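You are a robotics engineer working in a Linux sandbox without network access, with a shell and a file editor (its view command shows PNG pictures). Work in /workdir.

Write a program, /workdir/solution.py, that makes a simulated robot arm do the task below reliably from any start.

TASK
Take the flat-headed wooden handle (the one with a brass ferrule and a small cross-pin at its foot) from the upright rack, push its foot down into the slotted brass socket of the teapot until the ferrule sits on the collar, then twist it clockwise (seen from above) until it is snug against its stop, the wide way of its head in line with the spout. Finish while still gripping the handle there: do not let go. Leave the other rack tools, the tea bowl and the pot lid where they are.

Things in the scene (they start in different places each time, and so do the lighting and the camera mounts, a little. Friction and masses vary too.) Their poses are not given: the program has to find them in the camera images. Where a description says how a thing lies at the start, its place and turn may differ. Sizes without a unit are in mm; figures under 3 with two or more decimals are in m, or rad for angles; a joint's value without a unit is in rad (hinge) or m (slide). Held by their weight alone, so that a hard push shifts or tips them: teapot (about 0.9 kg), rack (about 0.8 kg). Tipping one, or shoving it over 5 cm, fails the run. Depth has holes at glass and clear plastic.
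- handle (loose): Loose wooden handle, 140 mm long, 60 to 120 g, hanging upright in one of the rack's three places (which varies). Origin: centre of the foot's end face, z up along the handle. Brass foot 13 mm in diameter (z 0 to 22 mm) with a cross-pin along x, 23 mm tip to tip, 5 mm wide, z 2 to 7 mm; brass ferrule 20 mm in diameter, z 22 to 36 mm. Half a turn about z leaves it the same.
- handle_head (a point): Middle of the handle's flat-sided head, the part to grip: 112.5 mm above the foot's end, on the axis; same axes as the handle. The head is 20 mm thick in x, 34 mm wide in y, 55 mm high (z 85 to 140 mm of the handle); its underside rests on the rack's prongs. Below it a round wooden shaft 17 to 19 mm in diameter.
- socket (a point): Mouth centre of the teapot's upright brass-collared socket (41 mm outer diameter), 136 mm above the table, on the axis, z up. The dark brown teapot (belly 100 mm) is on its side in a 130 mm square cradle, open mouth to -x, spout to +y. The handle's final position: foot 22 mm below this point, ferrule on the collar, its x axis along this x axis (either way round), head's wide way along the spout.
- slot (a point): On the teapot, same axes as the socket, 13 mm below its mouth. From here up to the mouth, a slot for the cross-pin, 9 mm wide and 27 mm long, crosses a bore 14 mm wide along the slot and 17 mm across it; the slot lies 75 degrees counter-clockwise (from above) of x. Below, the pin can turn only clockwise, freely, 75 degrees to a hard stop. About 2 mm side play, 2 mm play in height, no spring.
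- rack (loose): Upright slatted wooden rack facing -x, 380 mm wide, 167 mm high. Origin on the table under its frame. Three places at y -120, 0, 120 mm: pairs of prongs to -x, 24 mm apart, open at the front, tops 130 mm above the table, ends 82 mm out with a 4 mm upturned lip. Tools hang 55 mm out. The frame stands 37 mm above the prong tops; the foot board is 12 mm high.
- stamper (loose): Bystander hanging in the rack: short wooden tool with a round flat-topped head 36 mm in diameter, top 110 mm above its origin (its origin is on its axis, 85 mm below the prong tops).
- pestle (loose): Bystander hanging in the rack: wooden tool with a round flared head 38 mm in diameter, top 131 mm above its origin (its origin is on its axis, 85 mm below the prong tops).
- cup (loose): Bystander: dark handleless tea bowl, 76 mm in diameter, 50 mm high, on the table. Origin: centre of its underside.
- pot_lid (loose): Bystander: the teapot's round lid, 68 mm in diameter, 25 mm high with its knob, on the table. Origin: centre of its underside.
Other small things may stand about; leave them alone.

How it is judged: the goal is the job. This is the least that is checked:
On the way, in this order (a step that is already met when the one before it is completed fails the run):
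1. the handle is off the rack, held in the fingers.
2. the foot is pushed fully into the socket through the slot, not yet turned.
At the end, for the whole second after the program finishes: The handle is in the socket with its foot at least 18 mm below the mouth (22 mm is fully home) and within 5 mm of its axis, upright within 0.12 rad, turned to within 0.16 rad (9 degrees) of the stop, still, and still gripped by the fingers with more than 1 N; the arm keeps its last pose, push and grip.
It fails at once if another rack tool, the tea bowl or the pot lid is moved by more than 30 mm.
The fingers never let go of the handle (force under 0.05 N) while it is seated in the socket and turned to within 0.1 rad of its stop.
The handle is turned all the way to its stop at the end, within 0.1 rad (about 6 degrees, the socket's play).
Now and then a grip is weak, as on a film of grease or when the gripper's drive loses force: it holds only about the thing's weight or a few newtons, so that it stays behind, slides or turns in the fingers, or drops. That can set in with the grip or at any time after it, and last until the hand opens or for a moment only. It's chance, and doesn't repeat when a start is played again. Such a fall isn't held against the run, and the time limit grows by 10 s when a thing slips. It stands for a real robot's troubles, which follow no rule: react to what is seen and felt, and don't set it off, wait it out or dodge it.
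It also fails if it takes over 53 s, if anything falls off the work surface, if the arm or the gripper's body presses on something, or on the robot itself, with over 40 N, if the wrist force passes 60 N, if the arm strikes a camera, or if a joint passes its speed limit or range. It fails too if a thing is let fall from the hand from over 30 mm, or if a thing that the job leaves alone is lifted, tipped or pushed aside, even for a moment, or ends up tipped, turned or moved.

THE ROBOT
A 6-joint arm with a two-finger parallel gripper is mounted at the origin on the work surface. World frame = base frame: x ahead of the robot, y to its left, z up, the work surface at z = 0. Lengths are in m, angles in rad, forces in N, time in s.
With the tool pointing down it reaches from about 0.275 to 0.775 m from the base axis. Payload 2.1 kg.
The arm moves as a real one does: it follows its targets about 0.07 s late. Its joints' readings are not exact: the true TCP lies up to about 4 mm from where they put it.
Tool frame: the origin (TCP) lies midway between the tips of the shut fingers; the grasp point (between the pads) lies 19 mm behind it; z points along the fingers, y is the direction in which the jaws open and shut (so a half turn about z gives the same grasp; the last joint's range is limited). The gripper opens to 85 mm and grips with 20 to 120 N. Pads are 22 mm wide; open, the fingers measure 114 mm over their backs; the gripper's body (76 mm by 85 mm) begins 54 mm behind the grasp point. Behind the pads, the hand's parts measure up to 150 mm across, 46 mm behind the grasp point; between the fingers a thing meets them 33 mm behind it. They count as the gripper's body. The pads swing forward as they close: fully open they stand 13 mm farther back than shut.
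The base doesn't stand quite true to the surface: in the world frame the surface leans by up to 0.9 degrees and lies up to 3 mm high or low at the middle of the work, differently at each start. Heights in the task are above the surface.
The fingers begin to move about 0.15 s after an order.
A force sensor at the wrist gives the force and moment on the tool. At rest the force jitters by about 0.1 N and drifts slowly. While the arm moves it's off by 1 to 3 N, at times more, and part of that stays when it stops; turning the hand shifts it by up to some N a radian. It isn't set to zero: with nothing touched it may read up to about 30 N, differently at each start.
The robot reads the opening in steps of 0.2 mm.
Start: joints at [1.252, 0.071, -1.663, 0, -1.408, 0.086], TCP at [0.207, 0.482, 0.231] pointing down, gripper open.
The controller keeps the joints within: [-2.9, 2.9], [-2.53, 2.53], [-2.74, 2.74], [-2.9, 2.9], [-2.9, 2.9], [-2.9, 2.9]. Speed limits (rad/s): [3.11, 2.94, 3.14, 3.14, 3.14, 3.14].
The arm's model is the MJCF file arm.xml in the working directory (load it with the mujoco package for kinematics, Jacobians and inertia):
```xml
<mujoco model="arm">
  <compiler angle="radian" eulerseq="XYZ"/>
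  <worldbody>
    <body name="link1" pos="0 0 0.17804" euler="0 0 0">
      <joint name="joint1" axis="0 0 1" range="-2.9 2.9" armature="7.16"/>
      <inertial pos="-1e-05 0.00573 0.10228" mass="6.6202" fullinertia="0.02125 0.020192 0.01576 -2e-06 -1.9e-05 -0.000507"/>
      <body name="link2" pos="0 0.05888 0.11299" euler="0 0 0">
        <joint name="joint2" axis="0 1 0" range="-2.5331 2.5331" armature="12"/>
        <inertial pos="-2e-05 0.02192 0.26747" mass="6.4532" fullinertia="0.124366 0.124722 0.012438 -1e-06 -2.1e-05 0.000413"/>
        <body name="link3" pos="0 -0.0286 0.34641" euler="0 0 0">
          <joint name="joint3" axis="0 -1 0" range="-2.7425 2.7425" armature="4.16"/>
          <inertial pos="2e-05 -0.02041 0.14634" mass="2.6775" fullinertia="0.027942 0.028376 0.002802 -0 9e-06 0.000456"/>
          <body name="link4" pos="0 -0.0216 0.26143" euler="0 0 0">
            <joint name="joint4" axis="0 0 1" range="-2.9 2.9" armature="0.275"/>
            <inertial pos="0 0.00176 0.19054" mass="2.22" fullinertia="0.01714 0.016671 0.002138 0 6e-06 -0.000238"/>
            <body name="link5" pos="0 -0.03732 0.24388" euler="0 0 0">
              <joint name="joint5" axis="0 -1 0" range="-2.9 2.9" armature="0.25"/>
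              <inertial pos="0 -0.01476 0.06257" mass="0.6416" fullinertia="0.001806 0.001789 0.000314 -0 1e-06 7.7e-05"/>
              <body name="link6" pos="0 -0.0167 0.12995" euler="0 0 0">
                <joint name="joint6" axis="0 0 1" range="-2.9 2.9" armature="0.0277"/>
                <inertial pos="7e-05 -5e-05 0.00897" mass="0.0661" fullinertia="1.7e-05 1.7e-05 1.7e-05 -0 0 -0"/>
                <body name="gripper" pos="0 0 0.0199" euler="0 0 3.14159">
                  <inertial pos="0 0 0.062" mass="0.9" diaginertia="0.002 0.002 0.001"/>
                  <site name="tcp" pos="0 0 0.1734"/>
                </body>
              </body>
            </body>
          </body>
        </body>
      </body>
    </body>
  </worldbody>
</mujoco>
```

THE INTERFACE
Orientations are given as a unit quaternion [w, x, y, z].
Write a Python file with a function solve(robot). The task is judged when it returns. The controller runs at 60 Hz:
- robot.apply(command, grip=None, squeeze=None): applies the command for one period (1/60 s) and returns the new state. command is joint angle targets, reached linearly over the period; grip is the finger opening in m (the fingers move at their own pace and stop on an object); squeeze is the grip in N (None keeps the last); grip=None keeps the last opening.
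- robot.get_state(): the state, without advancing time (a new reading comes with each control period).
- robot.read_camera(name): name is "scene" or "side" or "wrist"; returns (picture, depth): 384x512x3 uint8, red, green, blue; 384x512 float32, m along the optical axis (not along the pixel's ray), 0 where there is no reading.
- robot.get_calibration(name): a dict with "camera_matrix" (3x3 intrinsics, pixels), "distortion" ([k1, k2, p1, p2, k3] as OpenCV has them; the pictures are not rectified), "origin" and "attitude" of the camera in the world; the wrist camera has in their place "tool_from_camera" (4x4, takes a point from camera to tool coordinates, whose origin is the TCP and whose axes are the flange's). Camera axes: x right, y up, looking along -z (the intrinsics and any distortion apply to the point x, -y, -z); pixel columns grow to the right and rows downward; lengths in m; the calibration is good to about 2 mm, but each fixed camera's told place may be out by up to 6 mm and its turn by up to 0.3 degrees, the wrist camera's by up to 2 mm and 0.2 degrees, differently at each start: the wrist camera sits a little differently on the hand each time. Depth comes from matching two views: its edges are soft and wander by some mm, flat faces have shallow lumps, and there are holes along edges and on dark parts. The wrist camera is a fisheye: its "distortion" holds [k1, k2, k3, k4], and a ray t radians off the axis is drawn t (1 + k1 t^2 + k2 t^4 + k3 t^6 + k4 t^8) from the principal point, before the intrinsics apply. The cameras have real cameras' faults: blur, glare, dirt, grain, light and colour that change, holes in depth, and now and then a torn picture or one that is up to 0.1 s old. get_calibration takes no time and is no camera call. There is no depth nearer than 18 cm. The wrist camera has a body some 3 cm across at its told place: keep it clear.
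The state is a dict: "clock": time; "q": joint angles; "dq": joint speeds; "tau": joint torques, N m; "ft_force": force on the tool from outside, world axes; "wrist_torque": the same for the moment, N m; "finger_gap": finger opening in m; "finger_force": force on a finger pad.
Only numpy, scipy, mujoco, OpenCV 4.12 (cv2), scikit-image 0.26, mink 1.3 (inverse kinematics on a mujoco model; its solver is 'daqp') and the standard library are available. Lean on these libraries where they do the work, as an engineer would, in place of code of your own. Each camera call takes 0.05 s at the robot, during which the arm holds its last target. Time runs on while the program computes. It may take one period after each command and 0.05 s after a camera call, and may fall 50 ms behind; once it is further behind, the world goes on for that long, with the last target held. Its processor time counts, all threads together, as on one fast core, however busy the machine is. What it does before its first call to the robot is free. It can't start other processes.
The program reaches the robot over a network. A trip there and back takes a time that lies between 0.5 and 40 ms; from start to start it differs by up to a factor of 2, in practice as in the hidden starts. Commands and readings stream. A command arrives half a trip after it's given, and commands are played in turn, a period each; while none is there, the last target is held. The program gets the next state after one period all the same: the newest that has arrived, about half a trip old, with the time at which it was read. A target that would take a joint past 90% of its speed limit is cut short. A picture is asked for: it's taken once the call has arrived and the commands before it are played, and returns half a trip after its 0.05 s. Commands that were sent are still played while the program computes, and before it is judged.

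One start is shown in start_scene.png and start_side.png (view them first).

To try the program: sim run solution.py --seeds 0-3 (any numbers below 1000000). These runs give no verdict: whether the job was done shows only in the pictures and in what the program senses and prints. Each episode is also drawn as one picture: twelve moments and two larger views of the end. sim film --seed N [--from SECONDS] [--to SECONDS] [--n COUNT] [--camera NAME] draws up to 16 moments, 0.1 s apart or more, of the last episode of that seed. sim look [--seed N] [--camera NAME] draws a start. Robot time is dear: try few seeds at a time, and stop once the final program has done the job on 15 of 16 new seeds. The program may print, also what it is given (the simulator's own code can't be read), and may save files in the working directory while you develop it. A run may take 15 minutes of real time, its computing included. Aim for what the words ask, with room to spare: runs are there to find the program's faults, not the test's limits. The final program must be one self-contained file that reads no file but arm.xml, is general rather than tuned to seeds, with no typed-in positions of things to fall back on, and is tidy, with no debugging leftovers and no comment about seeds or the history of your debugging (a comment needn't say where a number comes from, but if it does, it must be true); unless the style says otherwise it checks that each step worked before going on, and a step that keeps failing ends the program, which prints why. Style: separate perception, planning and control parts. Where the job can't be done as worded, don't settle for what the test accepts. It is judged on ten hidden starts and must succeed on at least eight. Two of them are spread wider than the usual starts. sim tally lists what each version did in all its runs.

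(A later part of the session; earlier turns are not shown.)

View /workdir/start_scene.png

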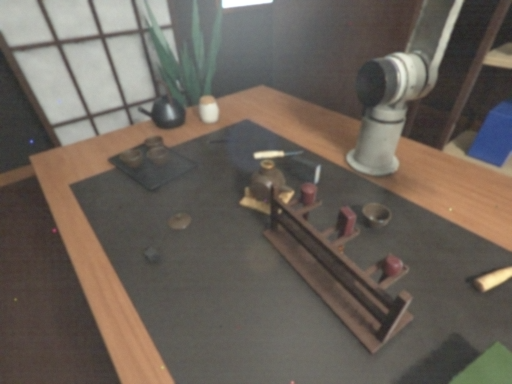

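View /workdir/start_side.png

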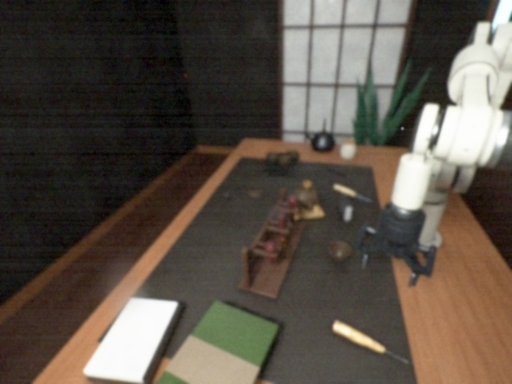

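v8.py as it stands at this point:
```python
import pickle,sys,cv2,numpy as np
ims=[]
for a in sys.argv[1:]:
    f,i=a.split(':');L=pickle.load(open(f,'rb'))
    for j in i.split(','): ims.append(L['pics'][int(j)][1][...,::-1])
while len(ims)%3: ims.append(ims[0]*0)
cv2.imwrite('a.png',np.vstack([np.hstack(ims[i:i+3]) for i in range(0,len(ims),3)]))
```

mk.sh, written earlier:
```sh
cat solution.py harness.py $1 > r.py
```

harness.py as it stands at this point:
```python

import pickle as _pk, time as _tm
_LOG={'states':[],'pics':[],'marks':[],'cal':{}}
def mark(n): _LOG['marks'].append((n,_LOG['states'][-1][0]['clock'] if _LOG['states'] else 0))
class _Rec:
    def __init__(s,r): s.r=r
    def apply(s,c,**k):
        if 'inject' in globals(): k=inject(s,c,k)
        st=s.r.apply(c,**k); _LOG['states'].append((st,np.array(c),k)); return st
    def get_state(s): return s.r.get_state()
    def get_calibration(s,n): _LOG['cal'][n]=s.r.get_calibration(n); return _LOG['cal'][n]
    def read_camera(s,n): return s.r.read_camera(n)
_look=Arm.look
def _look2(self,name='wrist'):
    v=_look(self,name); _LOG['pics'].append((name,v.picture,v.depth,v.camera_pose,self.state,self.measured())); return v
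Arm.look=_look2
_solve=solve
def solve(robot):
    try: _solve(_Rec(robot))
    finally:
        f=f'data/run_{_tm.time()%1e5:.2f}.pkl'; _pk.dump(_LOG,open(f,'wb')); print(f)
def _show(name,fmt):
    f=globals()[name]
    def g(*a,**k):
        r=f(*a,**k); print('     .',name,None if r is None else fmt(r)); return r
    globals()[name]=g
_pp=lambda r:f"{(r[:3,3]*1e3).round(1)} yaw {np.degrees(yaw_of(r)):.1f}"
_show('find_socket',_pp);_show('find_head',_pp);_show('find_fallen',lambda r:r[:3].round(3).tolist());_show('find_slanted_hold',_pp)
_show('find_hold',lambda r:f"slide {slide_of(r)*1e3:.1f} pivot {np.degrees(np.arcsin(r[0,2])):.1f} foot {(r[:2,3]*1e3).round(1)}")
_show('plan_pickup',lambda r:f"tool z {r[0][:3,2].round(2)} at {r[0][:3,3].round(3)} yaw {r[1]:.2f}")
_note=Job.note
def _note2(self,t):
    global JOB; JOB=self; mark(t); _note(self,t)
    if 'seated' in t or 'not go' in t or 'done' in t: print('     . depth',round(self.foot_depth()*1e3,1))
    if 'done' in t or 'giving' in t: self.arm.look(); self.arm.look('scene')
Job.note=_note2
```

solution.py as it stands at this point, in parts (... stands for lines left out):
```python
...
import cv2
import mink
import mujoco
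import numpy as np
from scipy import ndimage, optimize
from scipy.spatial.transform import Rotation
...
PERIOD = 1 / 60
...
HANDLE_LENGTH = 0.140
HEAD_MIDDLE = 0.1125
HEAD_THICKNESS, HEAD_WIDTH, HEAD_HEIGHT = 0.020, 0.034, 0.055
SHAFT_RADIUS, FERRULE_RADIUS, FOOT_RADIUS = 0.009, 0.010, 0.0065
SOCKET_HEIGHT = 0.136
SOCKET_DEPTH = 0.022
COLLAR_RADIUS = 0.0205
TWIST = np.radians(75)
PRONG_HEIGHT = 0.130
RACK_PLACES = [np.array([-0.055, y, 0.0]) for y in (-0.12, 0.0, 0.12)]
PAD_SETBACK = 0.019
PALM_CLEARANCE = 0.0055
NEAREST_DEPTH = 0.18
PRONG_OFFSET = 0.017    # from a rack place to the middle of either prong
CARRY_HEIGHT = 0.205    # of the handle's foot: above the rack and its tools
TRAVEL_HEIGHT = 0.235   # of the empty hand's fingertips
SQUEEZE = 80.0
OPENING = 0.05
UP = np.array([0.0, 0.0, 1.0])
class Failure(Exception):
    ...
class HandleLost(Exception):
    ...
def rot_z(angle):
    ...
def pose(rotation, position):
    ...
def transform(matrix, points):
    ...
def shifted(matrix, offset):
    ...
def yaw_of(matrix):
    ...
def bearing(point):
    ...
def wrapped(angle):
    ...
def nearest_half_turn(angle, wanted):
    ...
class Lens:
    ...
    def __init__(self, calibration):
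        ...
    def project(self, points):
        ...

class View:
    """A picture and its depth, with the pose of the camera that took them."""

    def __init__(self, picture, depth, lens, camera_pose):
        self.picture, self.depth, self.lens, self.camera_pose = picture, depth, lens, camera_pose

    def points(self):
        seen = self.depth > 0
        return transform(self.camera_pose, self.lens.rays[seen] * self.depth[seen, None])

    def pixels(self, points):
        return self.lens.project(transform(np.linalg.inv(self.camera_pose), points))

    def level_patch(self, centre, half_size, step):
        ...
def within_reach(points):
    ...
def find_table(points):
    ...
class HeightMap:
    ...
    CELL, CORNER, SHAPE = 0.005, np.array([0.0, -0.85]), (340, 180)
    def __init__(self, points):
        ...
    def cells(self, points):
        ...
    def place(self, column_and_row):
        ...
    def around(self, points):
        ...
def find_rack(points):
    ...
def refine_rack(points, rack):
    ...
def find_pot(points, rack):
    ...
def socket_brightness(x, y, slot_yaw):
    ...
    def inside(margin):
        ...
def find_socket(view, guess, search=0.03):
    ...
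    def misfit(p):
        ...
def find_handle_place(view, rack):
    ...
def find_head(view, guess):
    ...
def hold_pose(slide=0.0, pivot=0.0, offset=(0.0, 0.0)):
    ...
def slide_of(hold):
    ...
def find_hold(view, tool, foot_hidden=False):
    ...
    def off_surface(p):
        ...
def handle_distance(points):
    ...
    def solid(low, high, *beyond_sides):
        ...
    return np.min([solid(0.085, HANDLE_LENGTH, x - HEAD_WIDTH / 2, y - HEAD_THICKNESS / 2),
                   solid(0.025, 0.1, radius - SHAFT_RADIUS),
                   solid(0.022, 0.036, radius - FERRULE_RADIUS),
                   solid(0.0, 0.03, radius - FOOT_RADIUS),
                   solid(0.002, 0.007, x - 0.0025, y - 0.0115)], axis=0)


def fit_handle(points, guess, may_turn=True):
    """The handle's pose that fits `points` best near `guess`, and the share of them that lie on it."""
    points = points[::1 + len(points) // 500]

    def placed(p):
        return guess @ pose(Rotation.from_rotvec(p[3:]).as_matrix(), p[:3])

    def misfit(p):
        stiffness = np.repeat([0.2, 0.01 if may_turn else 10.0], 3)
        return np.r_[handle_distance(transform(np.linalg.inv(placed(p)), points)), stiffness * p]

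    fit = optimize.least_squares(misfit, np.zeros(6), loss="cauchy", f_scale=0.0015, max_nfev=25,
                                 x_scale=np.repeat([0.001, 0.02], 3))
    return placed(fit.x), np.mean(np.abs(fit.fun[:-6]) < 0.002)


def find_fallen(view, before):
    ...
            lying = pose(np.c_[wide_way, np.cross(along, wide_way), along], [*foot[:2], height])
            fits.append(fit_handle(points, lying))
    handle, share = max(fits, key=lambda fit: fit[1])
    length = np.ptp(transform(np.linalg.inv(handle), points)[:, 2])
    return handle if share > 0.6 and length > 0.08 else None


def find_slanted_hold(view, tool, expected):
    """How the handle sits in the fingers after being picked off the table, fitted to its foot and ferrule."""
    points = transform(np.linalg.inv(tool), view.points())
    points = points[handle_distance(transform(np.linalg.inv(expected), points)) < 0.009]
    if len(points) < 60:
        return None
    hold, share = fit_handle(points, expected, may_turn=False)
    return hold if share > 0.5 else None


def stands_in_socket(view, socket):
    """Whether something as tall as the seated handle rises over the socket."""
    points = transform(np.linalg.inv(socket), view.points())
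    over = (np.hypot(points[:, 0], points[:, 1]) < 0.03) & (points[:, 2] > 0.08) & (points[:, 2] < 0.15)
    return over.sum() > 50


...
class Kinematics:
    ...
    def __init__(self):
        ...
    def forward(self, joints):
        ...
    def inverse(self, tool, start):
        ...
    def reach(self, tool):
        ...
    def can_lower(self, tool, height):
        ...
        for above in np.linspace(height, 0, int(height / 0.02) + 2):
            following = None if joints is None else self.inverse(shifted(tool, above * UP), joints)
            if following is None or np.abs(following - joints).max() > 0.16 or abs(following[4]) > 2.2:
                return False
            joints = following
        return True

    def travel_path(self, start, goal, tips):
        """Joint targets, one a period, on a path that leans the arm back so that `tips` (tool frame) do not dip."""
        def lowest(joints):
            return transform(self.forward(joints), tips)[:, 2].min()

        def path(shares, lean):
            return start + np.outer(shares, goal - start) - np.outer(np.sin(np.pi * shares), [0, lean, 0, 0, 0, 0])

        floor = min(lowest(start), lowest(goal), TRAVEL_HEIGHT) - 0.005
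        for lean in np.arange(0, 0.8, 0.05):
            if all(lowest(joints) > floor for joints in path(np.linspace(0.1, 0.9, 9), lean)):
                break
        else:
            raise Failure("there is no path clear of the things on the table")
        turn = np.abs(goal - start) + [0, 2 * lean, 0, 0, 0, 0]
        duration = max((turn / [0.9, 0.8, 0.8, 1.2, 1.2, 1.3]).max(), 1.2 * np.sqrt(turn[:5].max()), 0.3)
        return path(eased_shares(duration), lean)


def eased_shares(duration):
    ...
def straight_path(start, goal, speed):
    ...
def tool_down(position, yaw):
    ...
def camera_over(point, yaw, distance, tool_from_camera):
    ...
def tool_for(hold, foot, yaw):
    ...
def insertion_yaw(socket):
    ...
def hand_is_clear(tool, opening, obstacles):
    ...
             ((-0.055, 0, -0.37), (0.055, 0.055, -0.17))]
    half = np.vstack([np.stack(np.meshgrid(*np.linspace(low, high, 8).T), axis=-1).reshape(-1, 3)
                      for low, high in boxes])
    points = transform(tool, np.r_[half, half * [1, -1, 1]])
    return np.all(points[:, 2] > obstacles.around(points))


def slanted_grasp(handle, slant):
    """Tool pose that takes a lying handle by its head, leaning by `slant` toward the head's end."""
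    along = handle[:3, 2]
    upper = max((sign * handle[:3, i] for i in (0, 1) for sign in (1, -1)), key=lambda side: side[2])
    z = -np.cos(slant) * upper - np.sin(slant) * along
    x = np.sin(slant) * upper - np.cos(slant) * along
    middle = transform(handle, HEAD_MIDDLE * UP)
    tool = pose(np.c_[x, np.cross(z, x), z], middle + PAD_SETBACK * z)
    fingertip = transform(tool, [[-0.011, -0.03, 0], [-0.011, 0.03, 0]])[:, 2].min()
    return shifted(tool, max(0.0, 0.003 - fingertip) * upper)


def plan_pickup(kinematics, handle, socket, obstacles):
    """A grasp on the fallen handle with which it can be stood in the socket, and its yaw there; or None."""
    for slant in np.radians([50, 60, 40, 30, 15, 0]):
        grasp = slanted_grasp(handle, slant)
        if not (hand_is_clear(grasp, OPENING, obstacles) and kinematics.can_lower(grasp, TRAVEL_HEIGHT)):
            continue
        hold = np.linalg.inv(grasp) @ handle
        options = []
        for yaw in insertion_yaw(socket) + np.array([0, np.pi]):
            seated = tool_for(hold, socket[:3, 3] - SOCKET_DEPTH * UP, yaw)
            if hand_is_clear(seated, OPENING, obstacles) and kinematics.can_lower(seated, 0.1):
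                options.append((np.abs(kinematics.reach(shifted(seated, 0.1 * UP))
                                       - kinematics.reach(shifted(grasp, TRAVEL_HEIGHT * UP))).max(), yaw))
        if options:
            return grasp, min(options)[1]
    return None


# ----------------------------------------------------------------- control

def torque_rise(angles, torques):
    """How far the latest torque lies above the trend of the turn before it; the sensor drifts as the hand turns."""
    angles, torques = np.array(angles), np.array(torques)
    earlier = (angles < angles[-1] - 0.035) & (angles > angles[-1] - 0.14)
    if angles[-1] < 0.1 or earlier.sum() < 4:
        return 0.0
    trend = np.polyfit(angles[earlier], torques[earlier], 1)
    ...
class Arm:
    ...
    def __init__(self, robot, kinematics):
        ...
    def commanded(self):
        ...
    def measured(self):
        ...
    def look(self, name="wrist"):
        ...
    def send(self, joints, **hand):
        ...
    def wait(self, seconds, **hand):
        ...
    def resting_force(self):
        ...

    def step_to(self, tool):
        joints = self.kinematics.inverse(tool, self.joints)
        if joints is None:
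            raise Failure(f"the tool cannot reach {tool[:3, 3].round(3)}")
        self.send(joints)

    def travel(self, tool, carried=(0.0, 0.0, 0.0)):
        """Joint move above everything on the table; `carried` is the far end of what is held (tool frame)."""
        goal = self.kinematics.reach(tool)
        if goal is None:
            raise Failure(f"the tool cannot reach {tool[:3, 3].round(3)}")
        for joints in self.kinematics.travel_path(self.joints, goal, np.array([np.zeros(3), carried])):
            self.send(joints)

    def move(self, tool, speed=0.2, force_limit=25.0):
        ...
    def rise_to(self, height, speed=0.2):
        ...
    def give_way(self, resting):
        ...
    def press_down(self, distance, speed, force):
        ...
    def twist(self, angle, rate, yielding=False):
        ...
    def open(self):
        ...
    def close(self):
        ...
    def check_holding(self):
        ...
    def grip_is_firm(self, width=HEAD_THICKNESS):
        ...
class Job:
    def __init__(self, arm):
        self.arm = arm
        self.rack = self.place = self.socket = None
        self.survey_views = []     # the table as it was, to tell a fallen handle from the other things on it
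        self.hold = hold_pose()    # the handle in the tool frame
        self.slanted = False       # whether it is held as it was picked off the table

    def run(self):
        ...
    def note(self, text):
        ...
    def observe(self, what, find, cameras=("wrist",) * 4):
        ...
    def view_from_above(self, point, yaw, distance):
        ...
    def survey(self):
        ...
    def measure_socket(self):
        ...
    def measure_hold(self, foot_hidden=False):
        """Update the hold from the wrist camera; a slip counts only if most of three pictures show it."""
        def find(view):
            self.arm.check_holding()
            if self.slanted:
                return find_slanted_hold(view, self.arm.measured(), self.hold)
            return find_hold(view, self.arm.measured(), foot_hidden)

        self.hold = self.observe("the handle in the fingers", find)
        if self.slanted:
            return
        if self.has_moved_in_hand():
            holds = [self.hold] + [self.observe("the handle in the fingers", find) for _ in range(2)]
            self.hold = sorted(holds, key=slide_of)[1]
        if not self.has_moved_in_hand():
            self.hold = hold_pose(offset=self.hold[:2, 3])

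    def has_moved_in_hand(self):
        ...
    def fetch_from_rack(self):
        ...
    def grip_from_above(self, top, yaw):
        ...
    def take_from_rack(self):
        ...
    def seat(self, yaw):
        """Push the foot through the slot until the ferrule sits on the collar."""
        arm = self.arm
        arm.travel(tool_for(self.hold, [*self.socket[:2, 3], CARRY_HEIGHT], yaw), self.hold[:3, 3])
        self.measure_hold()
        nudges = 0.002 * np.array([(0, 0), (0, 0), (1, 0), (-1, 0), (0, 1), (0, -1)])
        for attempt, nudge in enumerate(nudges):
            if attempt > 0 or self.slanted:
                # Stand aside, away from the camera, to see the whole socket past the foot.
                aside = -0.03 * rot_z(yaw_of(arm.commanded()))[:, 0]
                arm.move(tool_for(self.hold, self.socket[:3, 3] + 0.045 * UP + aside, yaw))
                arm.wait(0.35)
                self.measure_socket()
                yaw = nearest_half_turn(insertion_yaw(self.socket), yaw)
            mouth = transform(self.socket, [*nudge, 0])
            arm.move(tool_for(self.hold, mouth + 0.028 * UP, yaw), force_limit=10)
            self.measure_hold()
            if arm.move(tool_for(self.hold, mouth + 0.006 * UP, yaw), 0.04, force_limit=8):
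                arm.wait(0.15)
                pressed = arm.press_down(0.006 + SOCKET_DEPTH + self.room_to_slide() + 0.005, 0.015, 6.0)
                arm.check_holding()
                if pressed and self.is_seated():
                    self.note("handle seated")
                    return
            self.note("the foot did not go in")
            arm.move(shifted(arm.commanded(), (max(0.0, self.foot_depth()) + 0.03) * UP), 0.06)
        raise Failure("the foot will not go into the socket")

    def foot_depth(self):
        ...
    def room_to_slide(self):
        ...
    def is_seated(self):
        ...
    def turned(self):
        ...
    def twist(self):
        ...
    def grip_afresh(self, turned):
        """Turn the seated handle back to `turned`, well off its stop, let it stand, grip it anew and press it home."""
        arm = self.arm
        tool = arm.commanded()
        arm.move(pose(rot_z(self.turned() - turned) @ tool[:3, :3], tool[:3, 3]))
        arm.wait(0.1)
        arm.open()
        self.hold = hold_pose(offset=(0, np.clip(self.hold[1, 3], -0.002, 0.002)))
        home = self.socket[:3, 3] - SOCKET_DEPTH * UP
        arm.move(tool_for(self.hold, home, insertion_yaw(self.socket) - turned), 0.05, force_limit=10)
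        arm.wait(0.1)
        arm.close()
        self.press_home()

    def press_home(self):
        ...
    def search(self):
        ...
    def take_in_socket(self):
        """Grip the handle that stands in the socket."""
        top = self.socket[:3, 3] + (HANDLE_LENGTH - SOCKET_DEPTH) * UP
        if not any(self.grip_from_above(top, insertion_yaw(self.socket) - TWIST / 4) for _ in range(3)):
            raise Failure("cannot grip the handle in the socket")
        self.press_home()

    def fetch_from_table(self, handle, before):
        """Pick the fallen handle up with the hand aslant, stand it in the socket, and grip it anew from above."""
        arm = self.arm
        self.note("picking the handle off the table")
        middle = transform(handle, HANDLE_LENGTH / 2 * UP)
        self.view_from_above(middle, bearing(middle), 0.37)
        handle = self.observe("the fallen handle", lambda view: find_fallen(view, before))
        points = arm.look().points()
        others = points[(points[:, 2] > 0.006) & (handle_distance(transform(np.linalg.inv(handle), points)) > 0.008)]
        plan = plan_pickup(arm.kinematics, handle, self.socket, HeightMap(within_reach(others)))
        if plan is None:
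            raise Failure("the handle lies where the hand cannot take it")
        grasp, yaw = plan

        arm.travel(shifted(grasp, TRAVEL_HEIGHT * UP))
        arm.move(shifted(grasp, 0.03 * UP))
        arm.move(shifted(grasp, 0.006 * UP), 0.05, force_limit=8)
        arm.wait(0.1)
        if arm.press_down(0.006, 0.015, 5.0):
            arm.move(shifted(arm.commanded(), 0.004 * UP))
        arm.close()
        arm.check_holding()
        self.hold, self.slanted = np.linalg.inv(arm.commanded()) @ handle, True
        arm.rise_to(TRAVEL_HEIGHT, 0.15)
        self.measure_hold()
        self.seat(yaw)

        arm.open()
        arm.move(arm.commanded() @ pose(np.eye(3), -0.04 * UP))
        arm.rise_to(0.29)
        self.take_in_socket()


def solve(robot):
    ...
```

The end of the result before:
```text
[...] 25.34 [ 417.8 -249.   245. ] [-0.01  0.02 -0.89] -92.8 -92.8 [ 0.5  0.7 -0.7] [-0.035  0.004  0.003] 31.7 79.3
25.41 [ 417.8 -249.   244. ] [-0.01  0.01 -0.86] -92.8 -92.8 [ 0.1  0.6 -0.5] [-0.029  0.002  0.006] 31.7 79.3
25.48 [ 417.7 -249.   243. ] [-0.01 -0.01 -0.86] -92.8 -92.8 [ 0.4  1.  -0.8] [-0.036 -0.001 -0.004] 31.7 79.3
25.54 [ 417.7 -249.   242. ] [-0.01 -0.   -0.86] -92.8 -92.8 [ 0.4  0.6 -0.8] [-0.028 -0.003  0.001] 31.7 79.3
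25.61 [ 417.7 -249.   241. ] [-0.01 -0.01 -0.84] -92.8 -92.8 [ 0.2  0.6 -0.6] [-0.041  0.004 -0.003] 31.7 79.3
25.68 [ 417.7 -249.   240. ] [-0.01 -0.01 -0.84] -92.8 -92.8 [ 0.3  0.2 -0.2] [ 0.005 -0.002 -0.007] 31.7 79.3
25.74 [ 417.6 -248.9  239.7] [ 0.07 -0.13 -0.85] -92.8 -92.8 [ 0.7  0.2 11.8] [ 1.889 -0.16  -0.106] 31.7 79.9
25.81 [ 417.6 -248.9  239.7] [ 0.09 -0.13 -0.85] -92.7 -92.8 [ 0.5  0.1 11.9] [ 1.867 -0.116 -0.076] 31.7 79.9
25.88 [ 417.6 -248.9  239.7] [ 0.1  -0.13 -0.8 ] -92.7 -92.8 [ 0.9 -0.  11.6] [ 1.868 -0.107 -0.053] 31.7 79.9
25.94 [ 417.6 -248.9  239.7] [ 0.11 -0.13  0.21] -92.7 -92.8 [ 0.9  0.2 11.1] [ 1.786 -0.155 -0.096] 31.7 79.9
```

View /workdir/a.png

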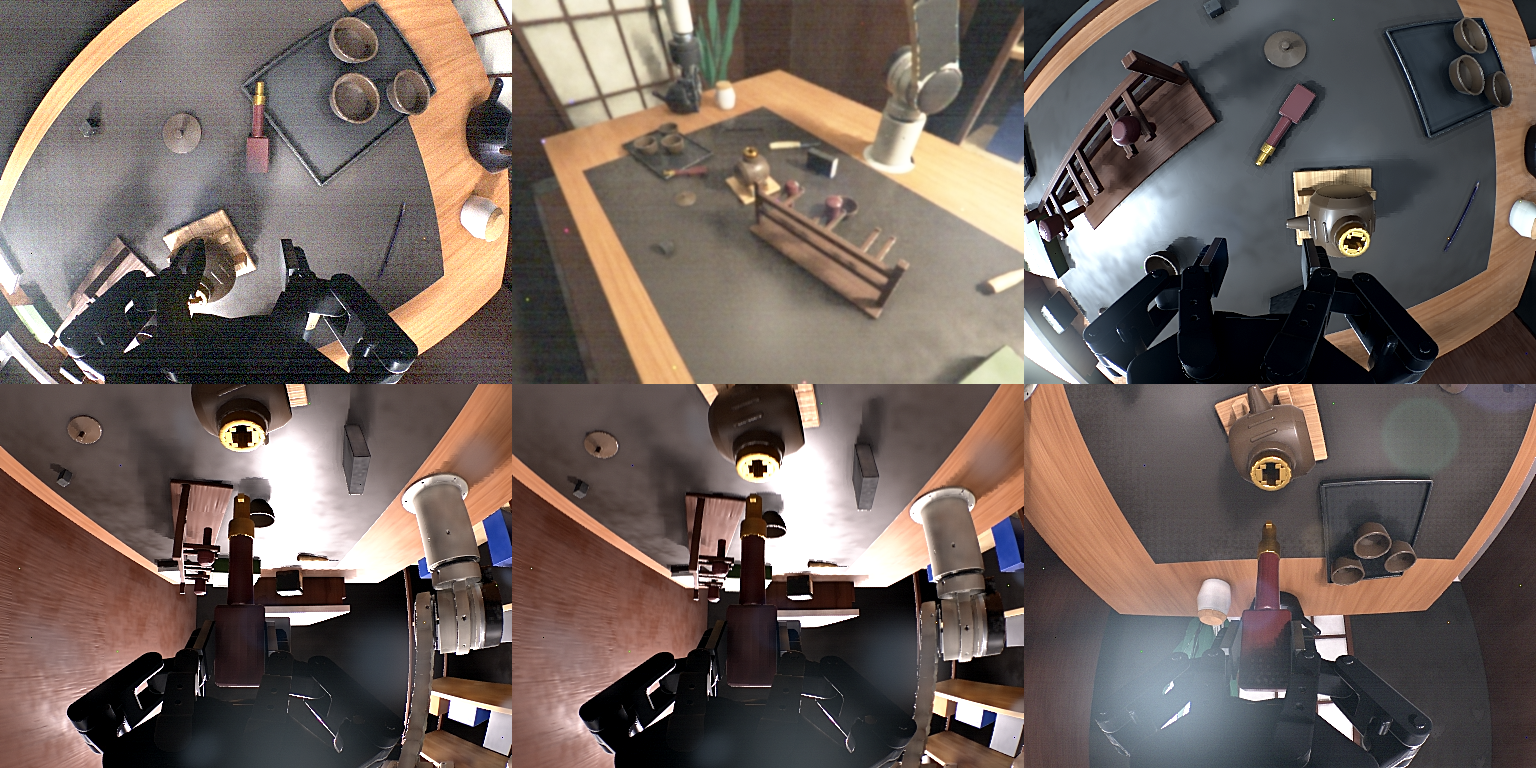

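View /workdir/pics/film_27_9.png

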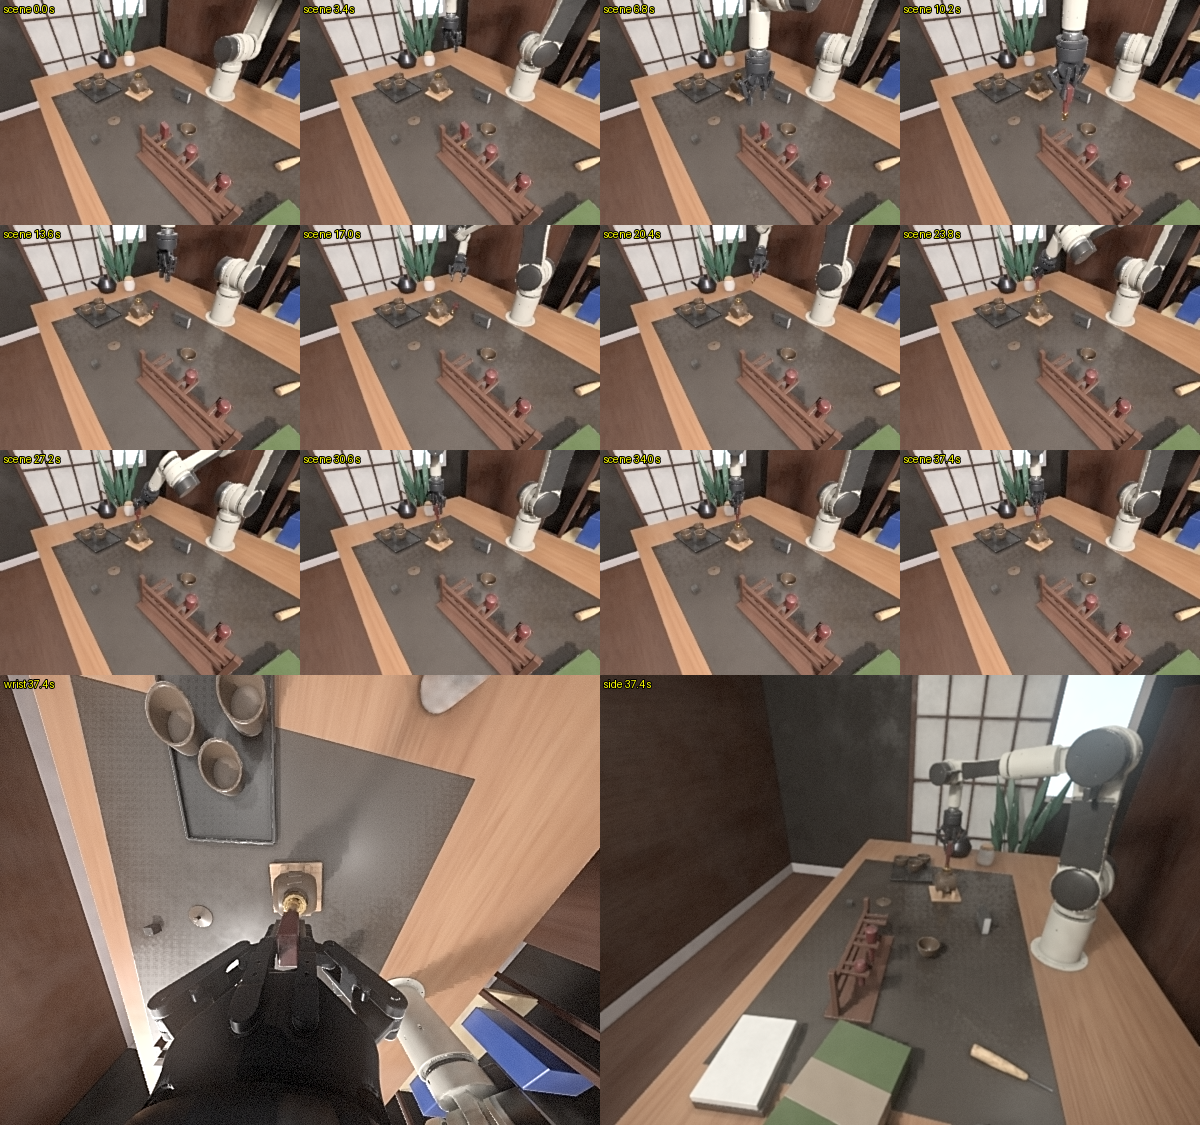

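```bash
cd /workdir; cat > t3.py <<'E'
import pickle,sys
from solution import *
k=Kinematics()
for f,s in (('data/run_18147.81.pkl',pose(rot_z(np.radians(69)),[.485,-.188,.136])),('data/run_18144.42.pkl',pose(rot_z(np.radians(62)),[.419,-.215,.134]))):
    L=pickle.load(open(f,'rb')); V=[View(p[1],p[2],Lens(L['cal'][p[0]]),p[3]) for p in L['pics']]
    before=HeightMap(np.vstack([V[7].points(),V[9].points()]))
    h=find_fallen(V[-4],before);print(h.round(3)); P=V[-3].points()
    o=P[(P[:,2]>.006)&(handle_distance(transform(np.linalg.inv(h),P))>.008)];O=HeightMap(within_reach(o))
    for sl in [50,60,40,30,15,0]:
        g=slanted_grasp(h,np.radians(sl));hold=np.linalg.inv(g)@h
        r=[]
        for yaw in insertion_yaw(s)+np.array([0,np.pi]):
            t=tool_for(hold,s[:3,3]-SOCKET_DEPTH*UP,yaw);r+=[hand_is_clear(t,OPENING,O),k.can_lower(t,.1)]
        print(sl,hand_is_clear(g,OPENING,O),k.can_lower(g,TRAVEL_HEIGHT),k.can_lower(g,.09),k.reach(g),r)
E
python t3.py
```

```text
[[-0.536 -0.012 -0.844  0.685]
 [-0.844  0.002  0.536 -0.416]
 [-0.004  1.    -0.011  0.01 ]
 [ 0.     0.     0.     1.   ]]
50 False False False [-0.44943716  0.39707466 -2.01136339  0.53478801  0.1713247  -0.45110107] [np.False_, True, np.False_, True]
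60 False False True [-0.42701317  0.46363598 -2.09628891  0.25586068  0.48647289 -0.15517593] [np.False_, True, np.True_, True]
40 False False False None [np.False_, True, np.False_, True]
30 False True True [-0.45459097  0.41879285 -1.85642151 -0.15986799 -0.33773842  0.24882312] [np.False_, True, np.False_, True]
15 False True True [-0.46711742  0.53984319 -1.60015924 -0.03353196 -0.72955668  0.12106649] [np.False_, True, np.False_, True]
0 False True True [-0.47845388  0.72698789 -1.30130472  0.00377441 -1.10159187  0.08552747] [np.False_, True, np.False_, True]
[[ 0.754 -0.006  0.657  0.525]
 [ 0.657 -0.016 -0.754 -0.118]
 [ 0.015  1.    -0.008  0.009]
 [ 0.     0.     0.     1.   ]]
50 True False False None [np.False_, True, np.False_, True]
60 True False False None [np.False_, True, np.True_, True]
40 True False True [-0.40120273  1.21643736 -0.63176468  0.31927577 -1.9261396  -2.68157814] [np.False_, True, np.False_, True]
30 True True True [-0.37575638  1.02198556 -0.89517168  0.24948336 -1.69607076 -2.69629527] [np.False_, True, np.False_, True]
15 True True True [-0.32681524  0.78248253 -1.21998882  0.15049829 -1.36859178 -2.66408639] [np.False_, True, np.False_, True]
0 True True True [-0.26336512  0.58867547 -1.50296273  0.01991852 -1.04801411 -2.56123254] [np.False_, True, np.False_, True]
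```

```bash
cd /workdir; python - <<'E'
s=open('solution.py').read()
def rep(a,b):
    global s
    assert s.count(a)==1,(s.count(a),a); s=s.replace(a,b)
a=s.index('def find_slanted_hold');b=s.index('def stands_in_socket')
s=s[:a]+'''def find_obstacles(view, handle):
    """Height map of what stands on the table besides the handle, without the stray points along depth's edges."""
    depth = view.depth
    steady = ndimage.maximum_filter(depth, 3) - ndimage.minimum_filter(depth, 3) < 0.02
    points = within_reach(View(view.picture, depth * steady, view.lens, view.camera_pose).points())
    points = points[(points[:, 2] > 0.006) & (points[:, 2] < CARRY_HEIGHT)]
    return HeightMap(points[handle_distance(transform(np.linalg.inv(handle), points)) > 0.008])


'''+s[b:]
rep("def fit_handle(points, guess, may_turn=True):","def fit_handle(points, guess):")
rep("np.repeat([0.2, 0.01 if may_turn else 10.0], 3)","np.repeat([0.2, 0.01], 3)")
rep('''"""A grasp on the fallen handle with which it can be stood in the socket, and its yaw there; or None."""''','''"""The slant of a grasp with which the fallen handle can be stood in the socket, and its yaw there; or None."""''')
rep("return grasp, min(options)[1]","return slant, min(options)[1]")
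rep('''            if self.slanted:
                return find_slanted_hold(view, self.arm.measured(), self.hold)
''','')
rep('''        self.hold = self.observe("the handle in the fingers", find)
        if self.slanted:
            return
''','''        if self.slanted:    # held so, it is too near the camera for depth
            self.arm.check_holding()
            return
        self.hold = self.observe("the handle in the fingers", find)
''')
rep('''            self.hold = hold_pose(offset=self.hold[:2, 3])
''','''            self.hold = hold_pose(offset=self.hold[:2, 3])
            self.jaw_centre = self.hold[1, 3]
''')
rep('''        self.slanted = False       #''','''        self.jaw_centre = 0.0      # where the wrist camera sees the middle of the jaws, along the tool's y
        self.slanted = False       #''')
rep("hold_pose(offset=(0, np.clip(self.hold[1, 3], -0.002, 0.002)))","hold_pose(offset=(0, self.jaw_centre))")
a=s.index("        points = arm.look().points()\n        others");b=s.index("        self.seat(yaw)\n")
s=s[:a]+'''        plan = plan_pickup(arm.kinematics, handle, self.socket, find_obstacles(arm.look(), handle))
        if plan is None:
            raise Failure("the handle lies where the hand cannot take it")
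        slant, yaw = plan

        # A last look with the hand already aslant, so that the arm's own error drops out of the hold.
        arm.travel(shifted(slanted_grasp(handle, slant), TRAVEL_HEIGHT * UP))
        arm.move(shifted(slanted_grasp(handle, slant), 0.1 * UP))
        arm.wait(0.35)
        handle = self.observe("the fallen handle", lambda view: find_fallen(view, before))
        grasp = slanted_grasp(handle, slant)
        arm.move(shifted(grasp, 0.03 * UP))
        arm.move(shifted(grasp, 0.006 * UP), 0.05, force_limit=8)
        arm.wait(0.1)
        if arm.press_down(0.006, 0.015, 5.0):
            arm.move(shifted(arm.commanded(), 0.004 * UP))
        arm.close()
        arm.check_holding()
        self.hold, self.slanted = np.linalg.inv(arm.measured()) @ handle, True
        self.hold[1, 3] = self.jaw_centre
        arm.rise_to(TRAVEL_HEIGHT, 0.15)
'''+s[b:]
rep("def travel_path(self, start, goal, tips):","def travel_path(self, start, goal, tips, pace):")
rep("return path(eased_shares(duration), lean)","return path(eased_shares(duration / pace), lean)")
rep("def travel(self, tool, carried=(0.0, 0.0, 0.0)):","def travel(self, tool, carried=(0.0, 0.0, 0.0), pace=1.0):")
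rep("np.array([np.zeros(3), carried])):","np.array([np.zeros(3), carried]), pace):")
rep("yaw), self.hold[:3, 3])","yaw), self.hold[:3, 3], pace=0.7)")
open('solution.py','w').write(s)
h=open('harness.py').read()
h=h.replace(";_show('find_slanted_hold',_pp)","").replace('''f"tool z {r[0][:3,2].round(2)} at {r[0][:3,3].round(3)} yaw {r[1]:.2f}"''','np.degrees(r).round()')
open('harness.py','w').write(h)
E
sed -i 's/o=P\[.*$/O=find_obstacles(V[-3],h)/' t3.py; python t3.py | tail -6; sh mk.sh inj.py; sim run r.py --seeds 6-8; 
```

```text
50 True False False None [np.True_, True, np.True_, True]
60 True False False None [np.True_, True, np.True_, True]
40 True False True [-0.40120273  1.21643736 -0.63176468  0.31927577 -1.9261396  -2.68157814] [np.True_, True, np.True_, True]
30 True True True [-0.37575638  1.02198556 -0.89517168  0.24948336 -1.69607076 -2.69629527] [np.True_, True, np.True_, True]
15 True True True [-0.32681524  0.78248253 -1.21998882  0.15049829 -1.36859178 -2.66408639] [np.True_, True, np.True_, True]
0 True True True [-0.26336512  0.58867547 -1.50296273  0.01991852 -1.04801411 -2.56123254] [np.True_, True, np.True_, True]
seed 6: ran (17.68 s, 1.18 s of it while the program computed)
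  peaks (forces smoothed over 0.04 s; joint_speed as a share of its limit): {'wrist_N': 3.16, 'joint_speed': 0.74}
  printed:
         . find_socket [ 485.3 -188.4  135.6] yaw 69.0
         . find_socket [ 485.2 -188.6  135.8] yaw 69.1
      5.0 s  handle in rack place 2, socket at [ 0.485 -0.189  0.136]
         . find_head [468.1 250.  157.5] yaw -161.9
         . find_hold slide 1.0 pivot 0.5 foot [-0.9  0.1]
     10.1 s  handle lifted
     11.8 s  the handle is out of the fingers
         . find_fallen None
         . find_fallen [[-0.12, 0.167, 0.979, 0.545], [-0.001, -0.986, 0.168, -0.076], [0.993, 0.019, 0.118, 0.005]]
     14.9 s  picking the handle off the table
         . find_fallen [[-0.111, 0.177, 0.978, 0.544], [0.005, -0.984, 0.179, -0.078], [0.994, 0.025, 0.108, 0.007]]
         . plan_pickup None
     16.2 s  giving up: the handle lies where the hand cannot take it
    data/run_18398.64.pkl
seed 7: ran (16.97 s, 1.37 s of it while the program computed)
  peaks (forces smoothed over 0.04 s; joint_speed as a share of its limit): {'wrist_N': 2.42, 'joint_speed': 0.74}
  printed:
         . find_socket [ 418.4 -215.   133.6] yaw 62.0
         . find_socket [ 419.1 -215.3  133.7] yaw 61.9
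      5.2 s  handle in rack place 1, socket at [ 0.419 -0.215  0.134]
         . find_head [601.4 117.  156.4] yaw -169.7
         . find_hold slide 1.0 pivot -0.0 foot [-0.1 -0.6]
     10.4 s  handle lifted
     12.5 s  the handle is out of the fingers
         . find_fallen [[0.998, 0.005, -0.066, 0.514], [-0.066, -0.012, -0.998, -0.145], [-0.006, 1.0, -0.011, 0.01]]
     14.3 s  picking the handle off the table
         . find_fallen [[0.998, -0.005, -0.056, 0.514], [-0.057, -0.01, -0.998, -0.144], [0.004, 1.0, -0.011, 0.009]]
         . plan_pickup None
     15.6 s  giving up: the handle lies where the hand cannot take it
    data/run_18392.50.pkl
seed 8: ran (15.87 s, 0.96 s of it while the program computed)
  peaks (forces smoothed over 0.04 s; joint_speed as a share of its limit): {'wrist_N': 2.31, 'joint_speed': 0.7}
  printed:
         . find_socket [ 418.2 -236.9  133.3] yaw 87.6
         . find_socket [ 418.4 -236.7  133.4] yaw 87.4
      4.8 s  handle in rack place 1, socket at [ 0.418 -0.237  0.133]
         . find_head [563.9 182.8 156.6] yaw 156.3
         . find_hold slide 0.0 pivot -0.4 foot [ 0.6 -0.6]
      9.8 s  handle lifted
     11.4 s  the handle is out of the fingers
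         . find_fallen [[-0.921, 0.001, 0.391, 0.479], [0.391, -0.003, 0.921, -0.142], [0.002, 1.0, 0.003, 0.008]]
     13.3 s  picking the handle off the table
         . find_fallen [[-0.916, 0.0, 0.401, 0.479], [0.401, 0.004, 0.916, -0.14], [-0.001, 1.0, -0.004, 0.009]]
         . plan_pickup None
     14.4 s  giving up: the handle lies where the hand cannot take it
    data/run_18392.80.pkl
seed 6 drawn, picture: /workdir/pics/film_30_6.png
seed 7 drawn, picture: /workdir/pics/film_30_7.png
seed 8 drawn, picture: /workdir/pics/film_30_8.png
3 run
```

```bash
cd /workdir; cat > t3.py <<'E'
import pickle,sys
from solution import *
k=Kinematics()
for f,s in (('data/run_18398.64.pkl',pose(rot_z(np.radians(69)),[.485,-.188,.136])),('data/run_18392.50.pkl',pose(rot_z(np.radians(62)),[.419,-.215,.134])),('data/run_18392.80.pkl',pose(rot_z(np.radians(87)),[.418,-.237,.134]))):
    L=pickle.load(open(f,'rb')); V=[View(p[1],p[2],Lens(L['cal'][p[0]]),p[3]) for p in L['pics']]
    before=HeightMap(np.vstack([V[7].points(),V[9].points()]))
    h=find_fallen(V[-4],before); O=find_obstacles(V[-3],h)
    for sl in [50,60,40,30,15,0]:
        g=slanted_grasp(h,np.radians(sl));hold=np.linalg.inv(g)@h
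        r=[]
        for yaw in insertion_yaw(s)+np.array([0,np.pi]):
            t=tool_for(hold,s[:3,3]-SOCKET_DEPTH*UP,yaw);r+=[bool(hand_is_clear(t,OPENING,O)),k.can_lower(t,.1)]
        print(sl,hand_is_clear(g,OPENING,O),k.can_lower(g,TRAVEL_HEIGHT),k.can_lower(g,.09),r)
E
python t3.py; python v8.py data/run_18398.64.pkl:-3 data/run_18392.50.pkl:-3 data/run_18392.80.pkl:-3
```

View /workdir/a.png

```text
50 True False False [True, False, True, False]
60 True False False [True, True, True, False]
40 True False False [True, False, True, False]
30 True False False [True, False, True, False]
15 False False False [True, False, True, False]
0 False False False [True, False, True, False]
50 False True True [True, True, True, True]
60 False True True [True, True, True, True]
40 False True True [True, True, True, True]
30 False True True [True, True, True, True]
15 False True True [True, True, True, True]
0 False True True [True, True, True, True]
50 False True True [True, True, True, True]
60 False True True [True, True, True, True]
40 False True True [True, True, True, True]
30 False True True [True, True, True, True]
15 False True True [True, True, True, False]
0 False True True [True, True, True, False]
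```

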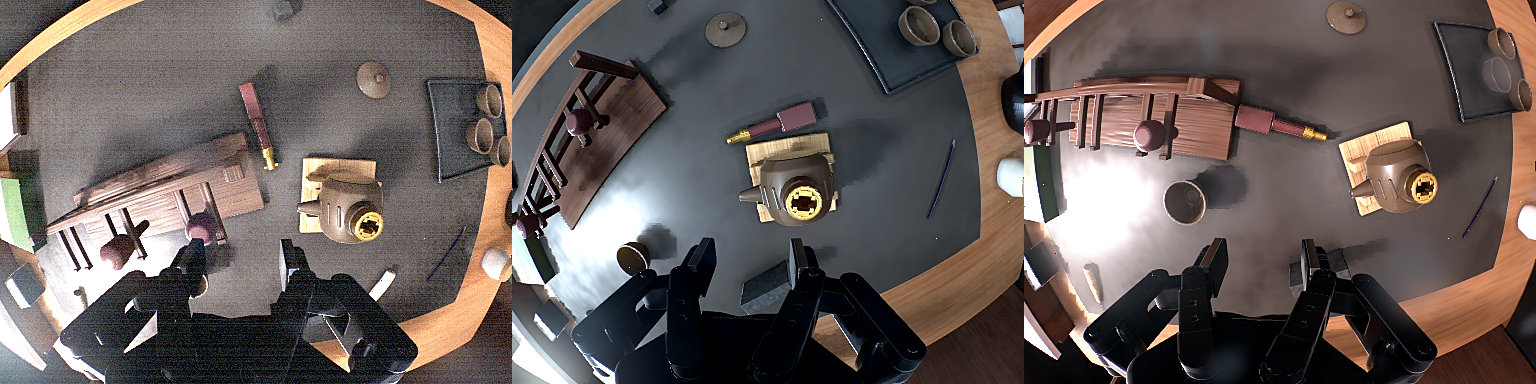

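```bash
cd /workdir; python - <<'E'
s=open('solution.py').read()
def rep(a,b):
    global s
    assert s.count(a)==1,(s.count(a),a); s=s.replace(a,b)
a=s.index('def find_obstacles');b=s.index('def stands_in_socket')
s=s[:a]+'''def find_obstacles(views, handle):
    """Height map of what stands on the table besides the fallen handle."""
    points = within_reach(np.vstack([view.points(edges=False) for view in views]))
    points = points[(points[:, 2] > 0.007) & (points[:, 2] < CARRY_HEIGHT)]
    return HeightMap(points[handle_distance(transform(np.linalg.inv(handle), points)) > 0.008])


'''+s[b:]
rep('''    def points(self):
        seen = self.depth > 0
''','''    def points(self, edges=True):
        """The points seen, with or without those along steps in depth, which may float in mid-air."""
        seen = self.depth > 0
        if not edges:
            seen &= cv2.morphologyEx(self.depth, cv2.MORPH_GRADIENT, np.ones((3, 3), np.uint8)) < 0.02
''')
rep('''def slanted_grasp(handle, slant):
    """Tool pose that takes a lying handle by its head, leaning by `slant` toward the head's end."""''','''def slanted_grasp(handle, slant, distance=HEAD_MIDDLE):
    """Tool pose that takes a lying handle at `distance` from its foot, leaning by `slant` toward its head."""''')
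rep("middle = transform(handle, HEAD_MIDDLE * UP)\n    tool","middle = transform(handle, distance * UP)\n    tool")
rep('''

# ----------------------------------------------------------------- control''','''

def plan_clearing(kinematics, handle, socket, obstacles):
    """Tool poses to take a badly placed handle from above and lay it where plan_pickup can get it; or None."""
    grasps = [slanted_grasp(handle, 0, distance) @ pose(rot_z(flip), np.zeros(3))
              for distance in (0.068, 0.1, 0.05, 0.125, 0.025) for flip in (0, np.pi)]
    grasps = [grasp for grasp in grasps
              if hand_is_clear(grasp, OPENING, obstacles) and kinematics.can_lower(grasp, TRAVEL_HEIGHT)]
    if not grasps:
        return None
    middle = transform(handle, HANDLE_LENGTH / 2 * UP) * [1, 1, 0]
    spots = np.array([radius * rot_z(heading)[:, 0]
                      for radius in np.arange(0.4, 0.71, 0.05) for heading in np.arange(-0.9, 0.5, 0.1)])
    room = ndimage.distance_transform_edt(obstacles.heights < 0.01)[obstacles.cells(spots)] * obstacles.CELL
    merit = np.minimum(room, 0.13) - 0.1 * np.linalg.norm(spots - middle, axis=1)
    for spot in spots[[i for i in np.argsort(-merit)[:6] if room[i] > 0.08]]:
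        for heading in bearing(spot) + np.array([2.2, -2.2, 1.2, -1.2]):
            turn = rot_z(heading - bearing(handle[:3, 2]))
            motion = pose(turn, spot - turn @ middle)
            if plan_pickup(kinematics, motion @ handle, socket, obstacles) is not None:
                for grasp in grasps:
                    if kinematics.can_lower(motion @ grasp, TRAVEL_HEIGHT):
                        return grasp, motion @ grasp
    return None


# ----------------------------------------------------------------- control''')
a=s.index("    def fetch_from_table");b=s.index("        self.hold, self.slanted = np.linalg.inv")
s=s[:a]+'''    def lower_to_table(self, tool):
        """Come down to a pose at the table, stopping short if something is touched."""
        arm = self.arm
        if not (arm.move(shifted(tool, 0.03 * UP), force_limit=12)
                and arm.move(shifted(tool, 0.006 * UP), 0.05, force_limit=8)):
            raise Failure("the hand met something on its way down to the table")
        arm.wait(0.1)
        if arm.press_down(0.006, 0.015, 5.0):
            arm.move(shifted(arm.commanded(), 0.002 * UP))

    def move_into_the_open(self, handle, obstacles):
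        """Lay the fallen handle in a free spot. Returns its pose there."""
        arm = self.arm
        plan = plan_clearing(arm.kinematics, handle, self.socket, obstacles)
        if plan is None:
            raise Failure("the handle lies where the hand cannot take it")
        self.note("moving the handle into the open")
        grasp, release = plan
        arm.travel(shifted(grasp, TRAVEL_HEIGHT * UP))
        self.lower_to_table(grasp)
        arm.close()
        arm.rise_to(TRAVEL_HEIGHT)
        arm.travel(shifted(release, TRAVEL_HEIGHT * UP))
        arm.check_holding()
        self.lower_to_table(release)
        arm.open()
        arm.rise_to(TRAVEL_HEIGHT)
        return release @ np.linalg.inv(grasp) @ handle

    def fetch_from_table(self, handle, before):
        """Pick the fallen handle up with the hand aslant, stand it in the socket, and grip it anew from above."""
        arm = self.arm
        self.note("picking the handle off the table")
        middle = transform(handle, HANDLE_LENGTH / 2 * UP)
        self.view_from_above(middle, bearing(middle), 0.37)
        handle = self.observe("the fallen handle", lambda view: find_fallen(view, before))
        obstacles = find_obstacles(self.survey_views + [arm.look()], handle)
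        plan = plan_pickup(arm.kinematics, handle, self.socket, obstacles)
        if plan is None:
            handle = self.move_into_the_open(handle, obstacles)
            plan = plan_pickup(arm.kinematics, handle, self.socket, obstacles)
        if plan is None:
            raise Failure("no grasp will stand the fallen handle in the socket")
        slant, yaw = plan

        # A last look with the hand already aslant, so that the arm's own error drops out of the hold.
        arm.travel(shifted(slanted_grasp(handle, slant), TRAVEL_HEIGHT * UP))
        arm.move(shifted(slanted_grasp(handle, slant), 0.1 * UP))
        arm.wait(0.35)
        handle = self.observe("the fallen handle", lambda view: find_fallen(view, before))
        self.lower_to_table(slanted_grasp(handle, slant))
        arm.close()
        arm.check_holding()
'''+s[b:]
open('solution.py','w').write(s)
E
cat >> t3.py <<'E'
    import time;t=time.process_time();p=plan_clearing(k,h,s,O);print('clear',None if p is None else (p[0][:3,3].round(3),p[1][:3,3].round(3)),time.process_time()-t)
E
sed -i 's/find_obstacles(V\[-3\],h)/find_obstacles([V[7],V[9],V[-3]],h)/' t3.py; python t3.py | grep clear; sed -i "s/^_show('plan_pickup.*//" harness.py; sh mk.sh inj.py; sim run r.py --seeds 6,8,14
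```

```text
clear (array([ 0.668, -0.056,  0.003]), array([ 0.316, -0.472,  0.003])) 5.270682686999999
clear None 0.015264530000001386
clear (array([ 0.506, -0.077,  0.003]), array([ 0.698, -0.072,  0.003])) 0.07608142900000026
seed 6: ran (16.47 s, 1.16 s of it while the program computed)
  peaks (forces smoothed over 0.04 s; joint_speed as a share of its limit): {'wrist_N': 3.04, 'joint_speed': 0.75}
  printed:
         . find_socket [ 485.2 -188.4  135.6] yaw 68.7
         . find_socket [ 485.2 -188.5  135.7] yaw 69.0
      4.9 s  handle in rack place 2, socket at [ 0.485 -0.189  0.136]
         . find_head [468.2 249.7 157.7] yaw -162.8
         . find_hold slide 1.0 pivot 0.3 foot [-0.6 -0. ]
     10.1 s  handle lifted
     11.9 s  the handle is out of the fingers
         . find_fallen [[0.303, 0.818, 0.49, 0.491], [0.574, -0.567, 0.591, -0.156], [0.761, 0.102, -0.641, 0.099]]
     13.7 s  picking the handle off the table
         . find_fallen [[0.67, 0.557, -0.491, 0.579], [-0.709, 0.286, -0.645, -0.038], [-0.219, 0.78, 0.586, -0.007]]
     15.1 s  giving up: the handle lies where the hand cannot take it
    data/run_18539.44.pkl
seed 8: ran (19.35 s, 1.6 s of it while the program computed)
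  peaks (forces smoothed over 0.04 s; joint_speed as a share of its limit): {'wrist_N': 2.22, 'joint_speed': 0.7}
  printed:
         . find_socket [ 418.1 -236.9  133.5] yaw 87.8
         . find_socket [ 418.3 -236.7  133.4] yaw 87.4
      4.9 s  handle in rack place 1, socket at [ 0.418 -0.237  0.133]
         . find_head [563.9 183.  156.7] yaw 155.8
         . find_hold slide -1.0 pivot -0.5 foot [ 0.3 -0.5]
     10.0 s  handle lifted
     11.8 s  the handle is out of the fingers
         . find_fallen None
         . find_fallen None
         . find_fallen None
         . find_fallen None
     17.9 s  giving up: cannot find the handle again
    data/run_18543.76.pkl
seed 14: ran (27.88 s, 1.19 s of it while the program computed)
  peaks (forces smoothed over 0.04 s; joint_speed as a share of its limit): {'wrist_N': 4.89, 'joint_speed': 0.75}
  printed:
         . find_socket [526.1 -96.7 134.8] yaw 91.5
         . find_socket [526.1 -96.6 134.8] yaw 91.3
      4.6 s  handle in rack place 1, socket at [ 0.526 -0.097  0.135]
         . find_head [615.5 247.3 156.2] yaw 175.5
         . find_hold slide 1.0 pivot -0.2 foot [0.3 0.3]
      9.5 s  handle lifted
     10.8 s  the handle is out of the fingers
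         . find_fallen [[0.0, -0.811, 0.585, 0.63], [0.137, -0.58, -0.803, -0.041], [0.991, 0.08, 0.111, 0.006]]
     12.6 s  picking the handle off the table
         . find_fallen [[0.023, -0.815, 0.579, 0.63], [0.156, -0.569, -0.808, -0.039], [0.987, 0.109, 0.114, 0.006]]
         . find_fallen [[-0.067, -0.808, 0.585, 0.631], [0.089, -0.589, -0.803, -0.041], [0.994, -0.002, 0.111, 0.006]]
         . find_socket None
         . find_socket None
         . find_socket None
         . find_socket None
     26.4 s  giving up: cannot make out the socket
    data/run_18568.14.pkl
seed 6 drawn, picture: /workdir/pics/film_33_6.png
seed 8 drawn, picture: /workdir/pics/film_33_8.png
seed 14 drawn, picture: /workdir/pics/film_33_14.png
3 run
```

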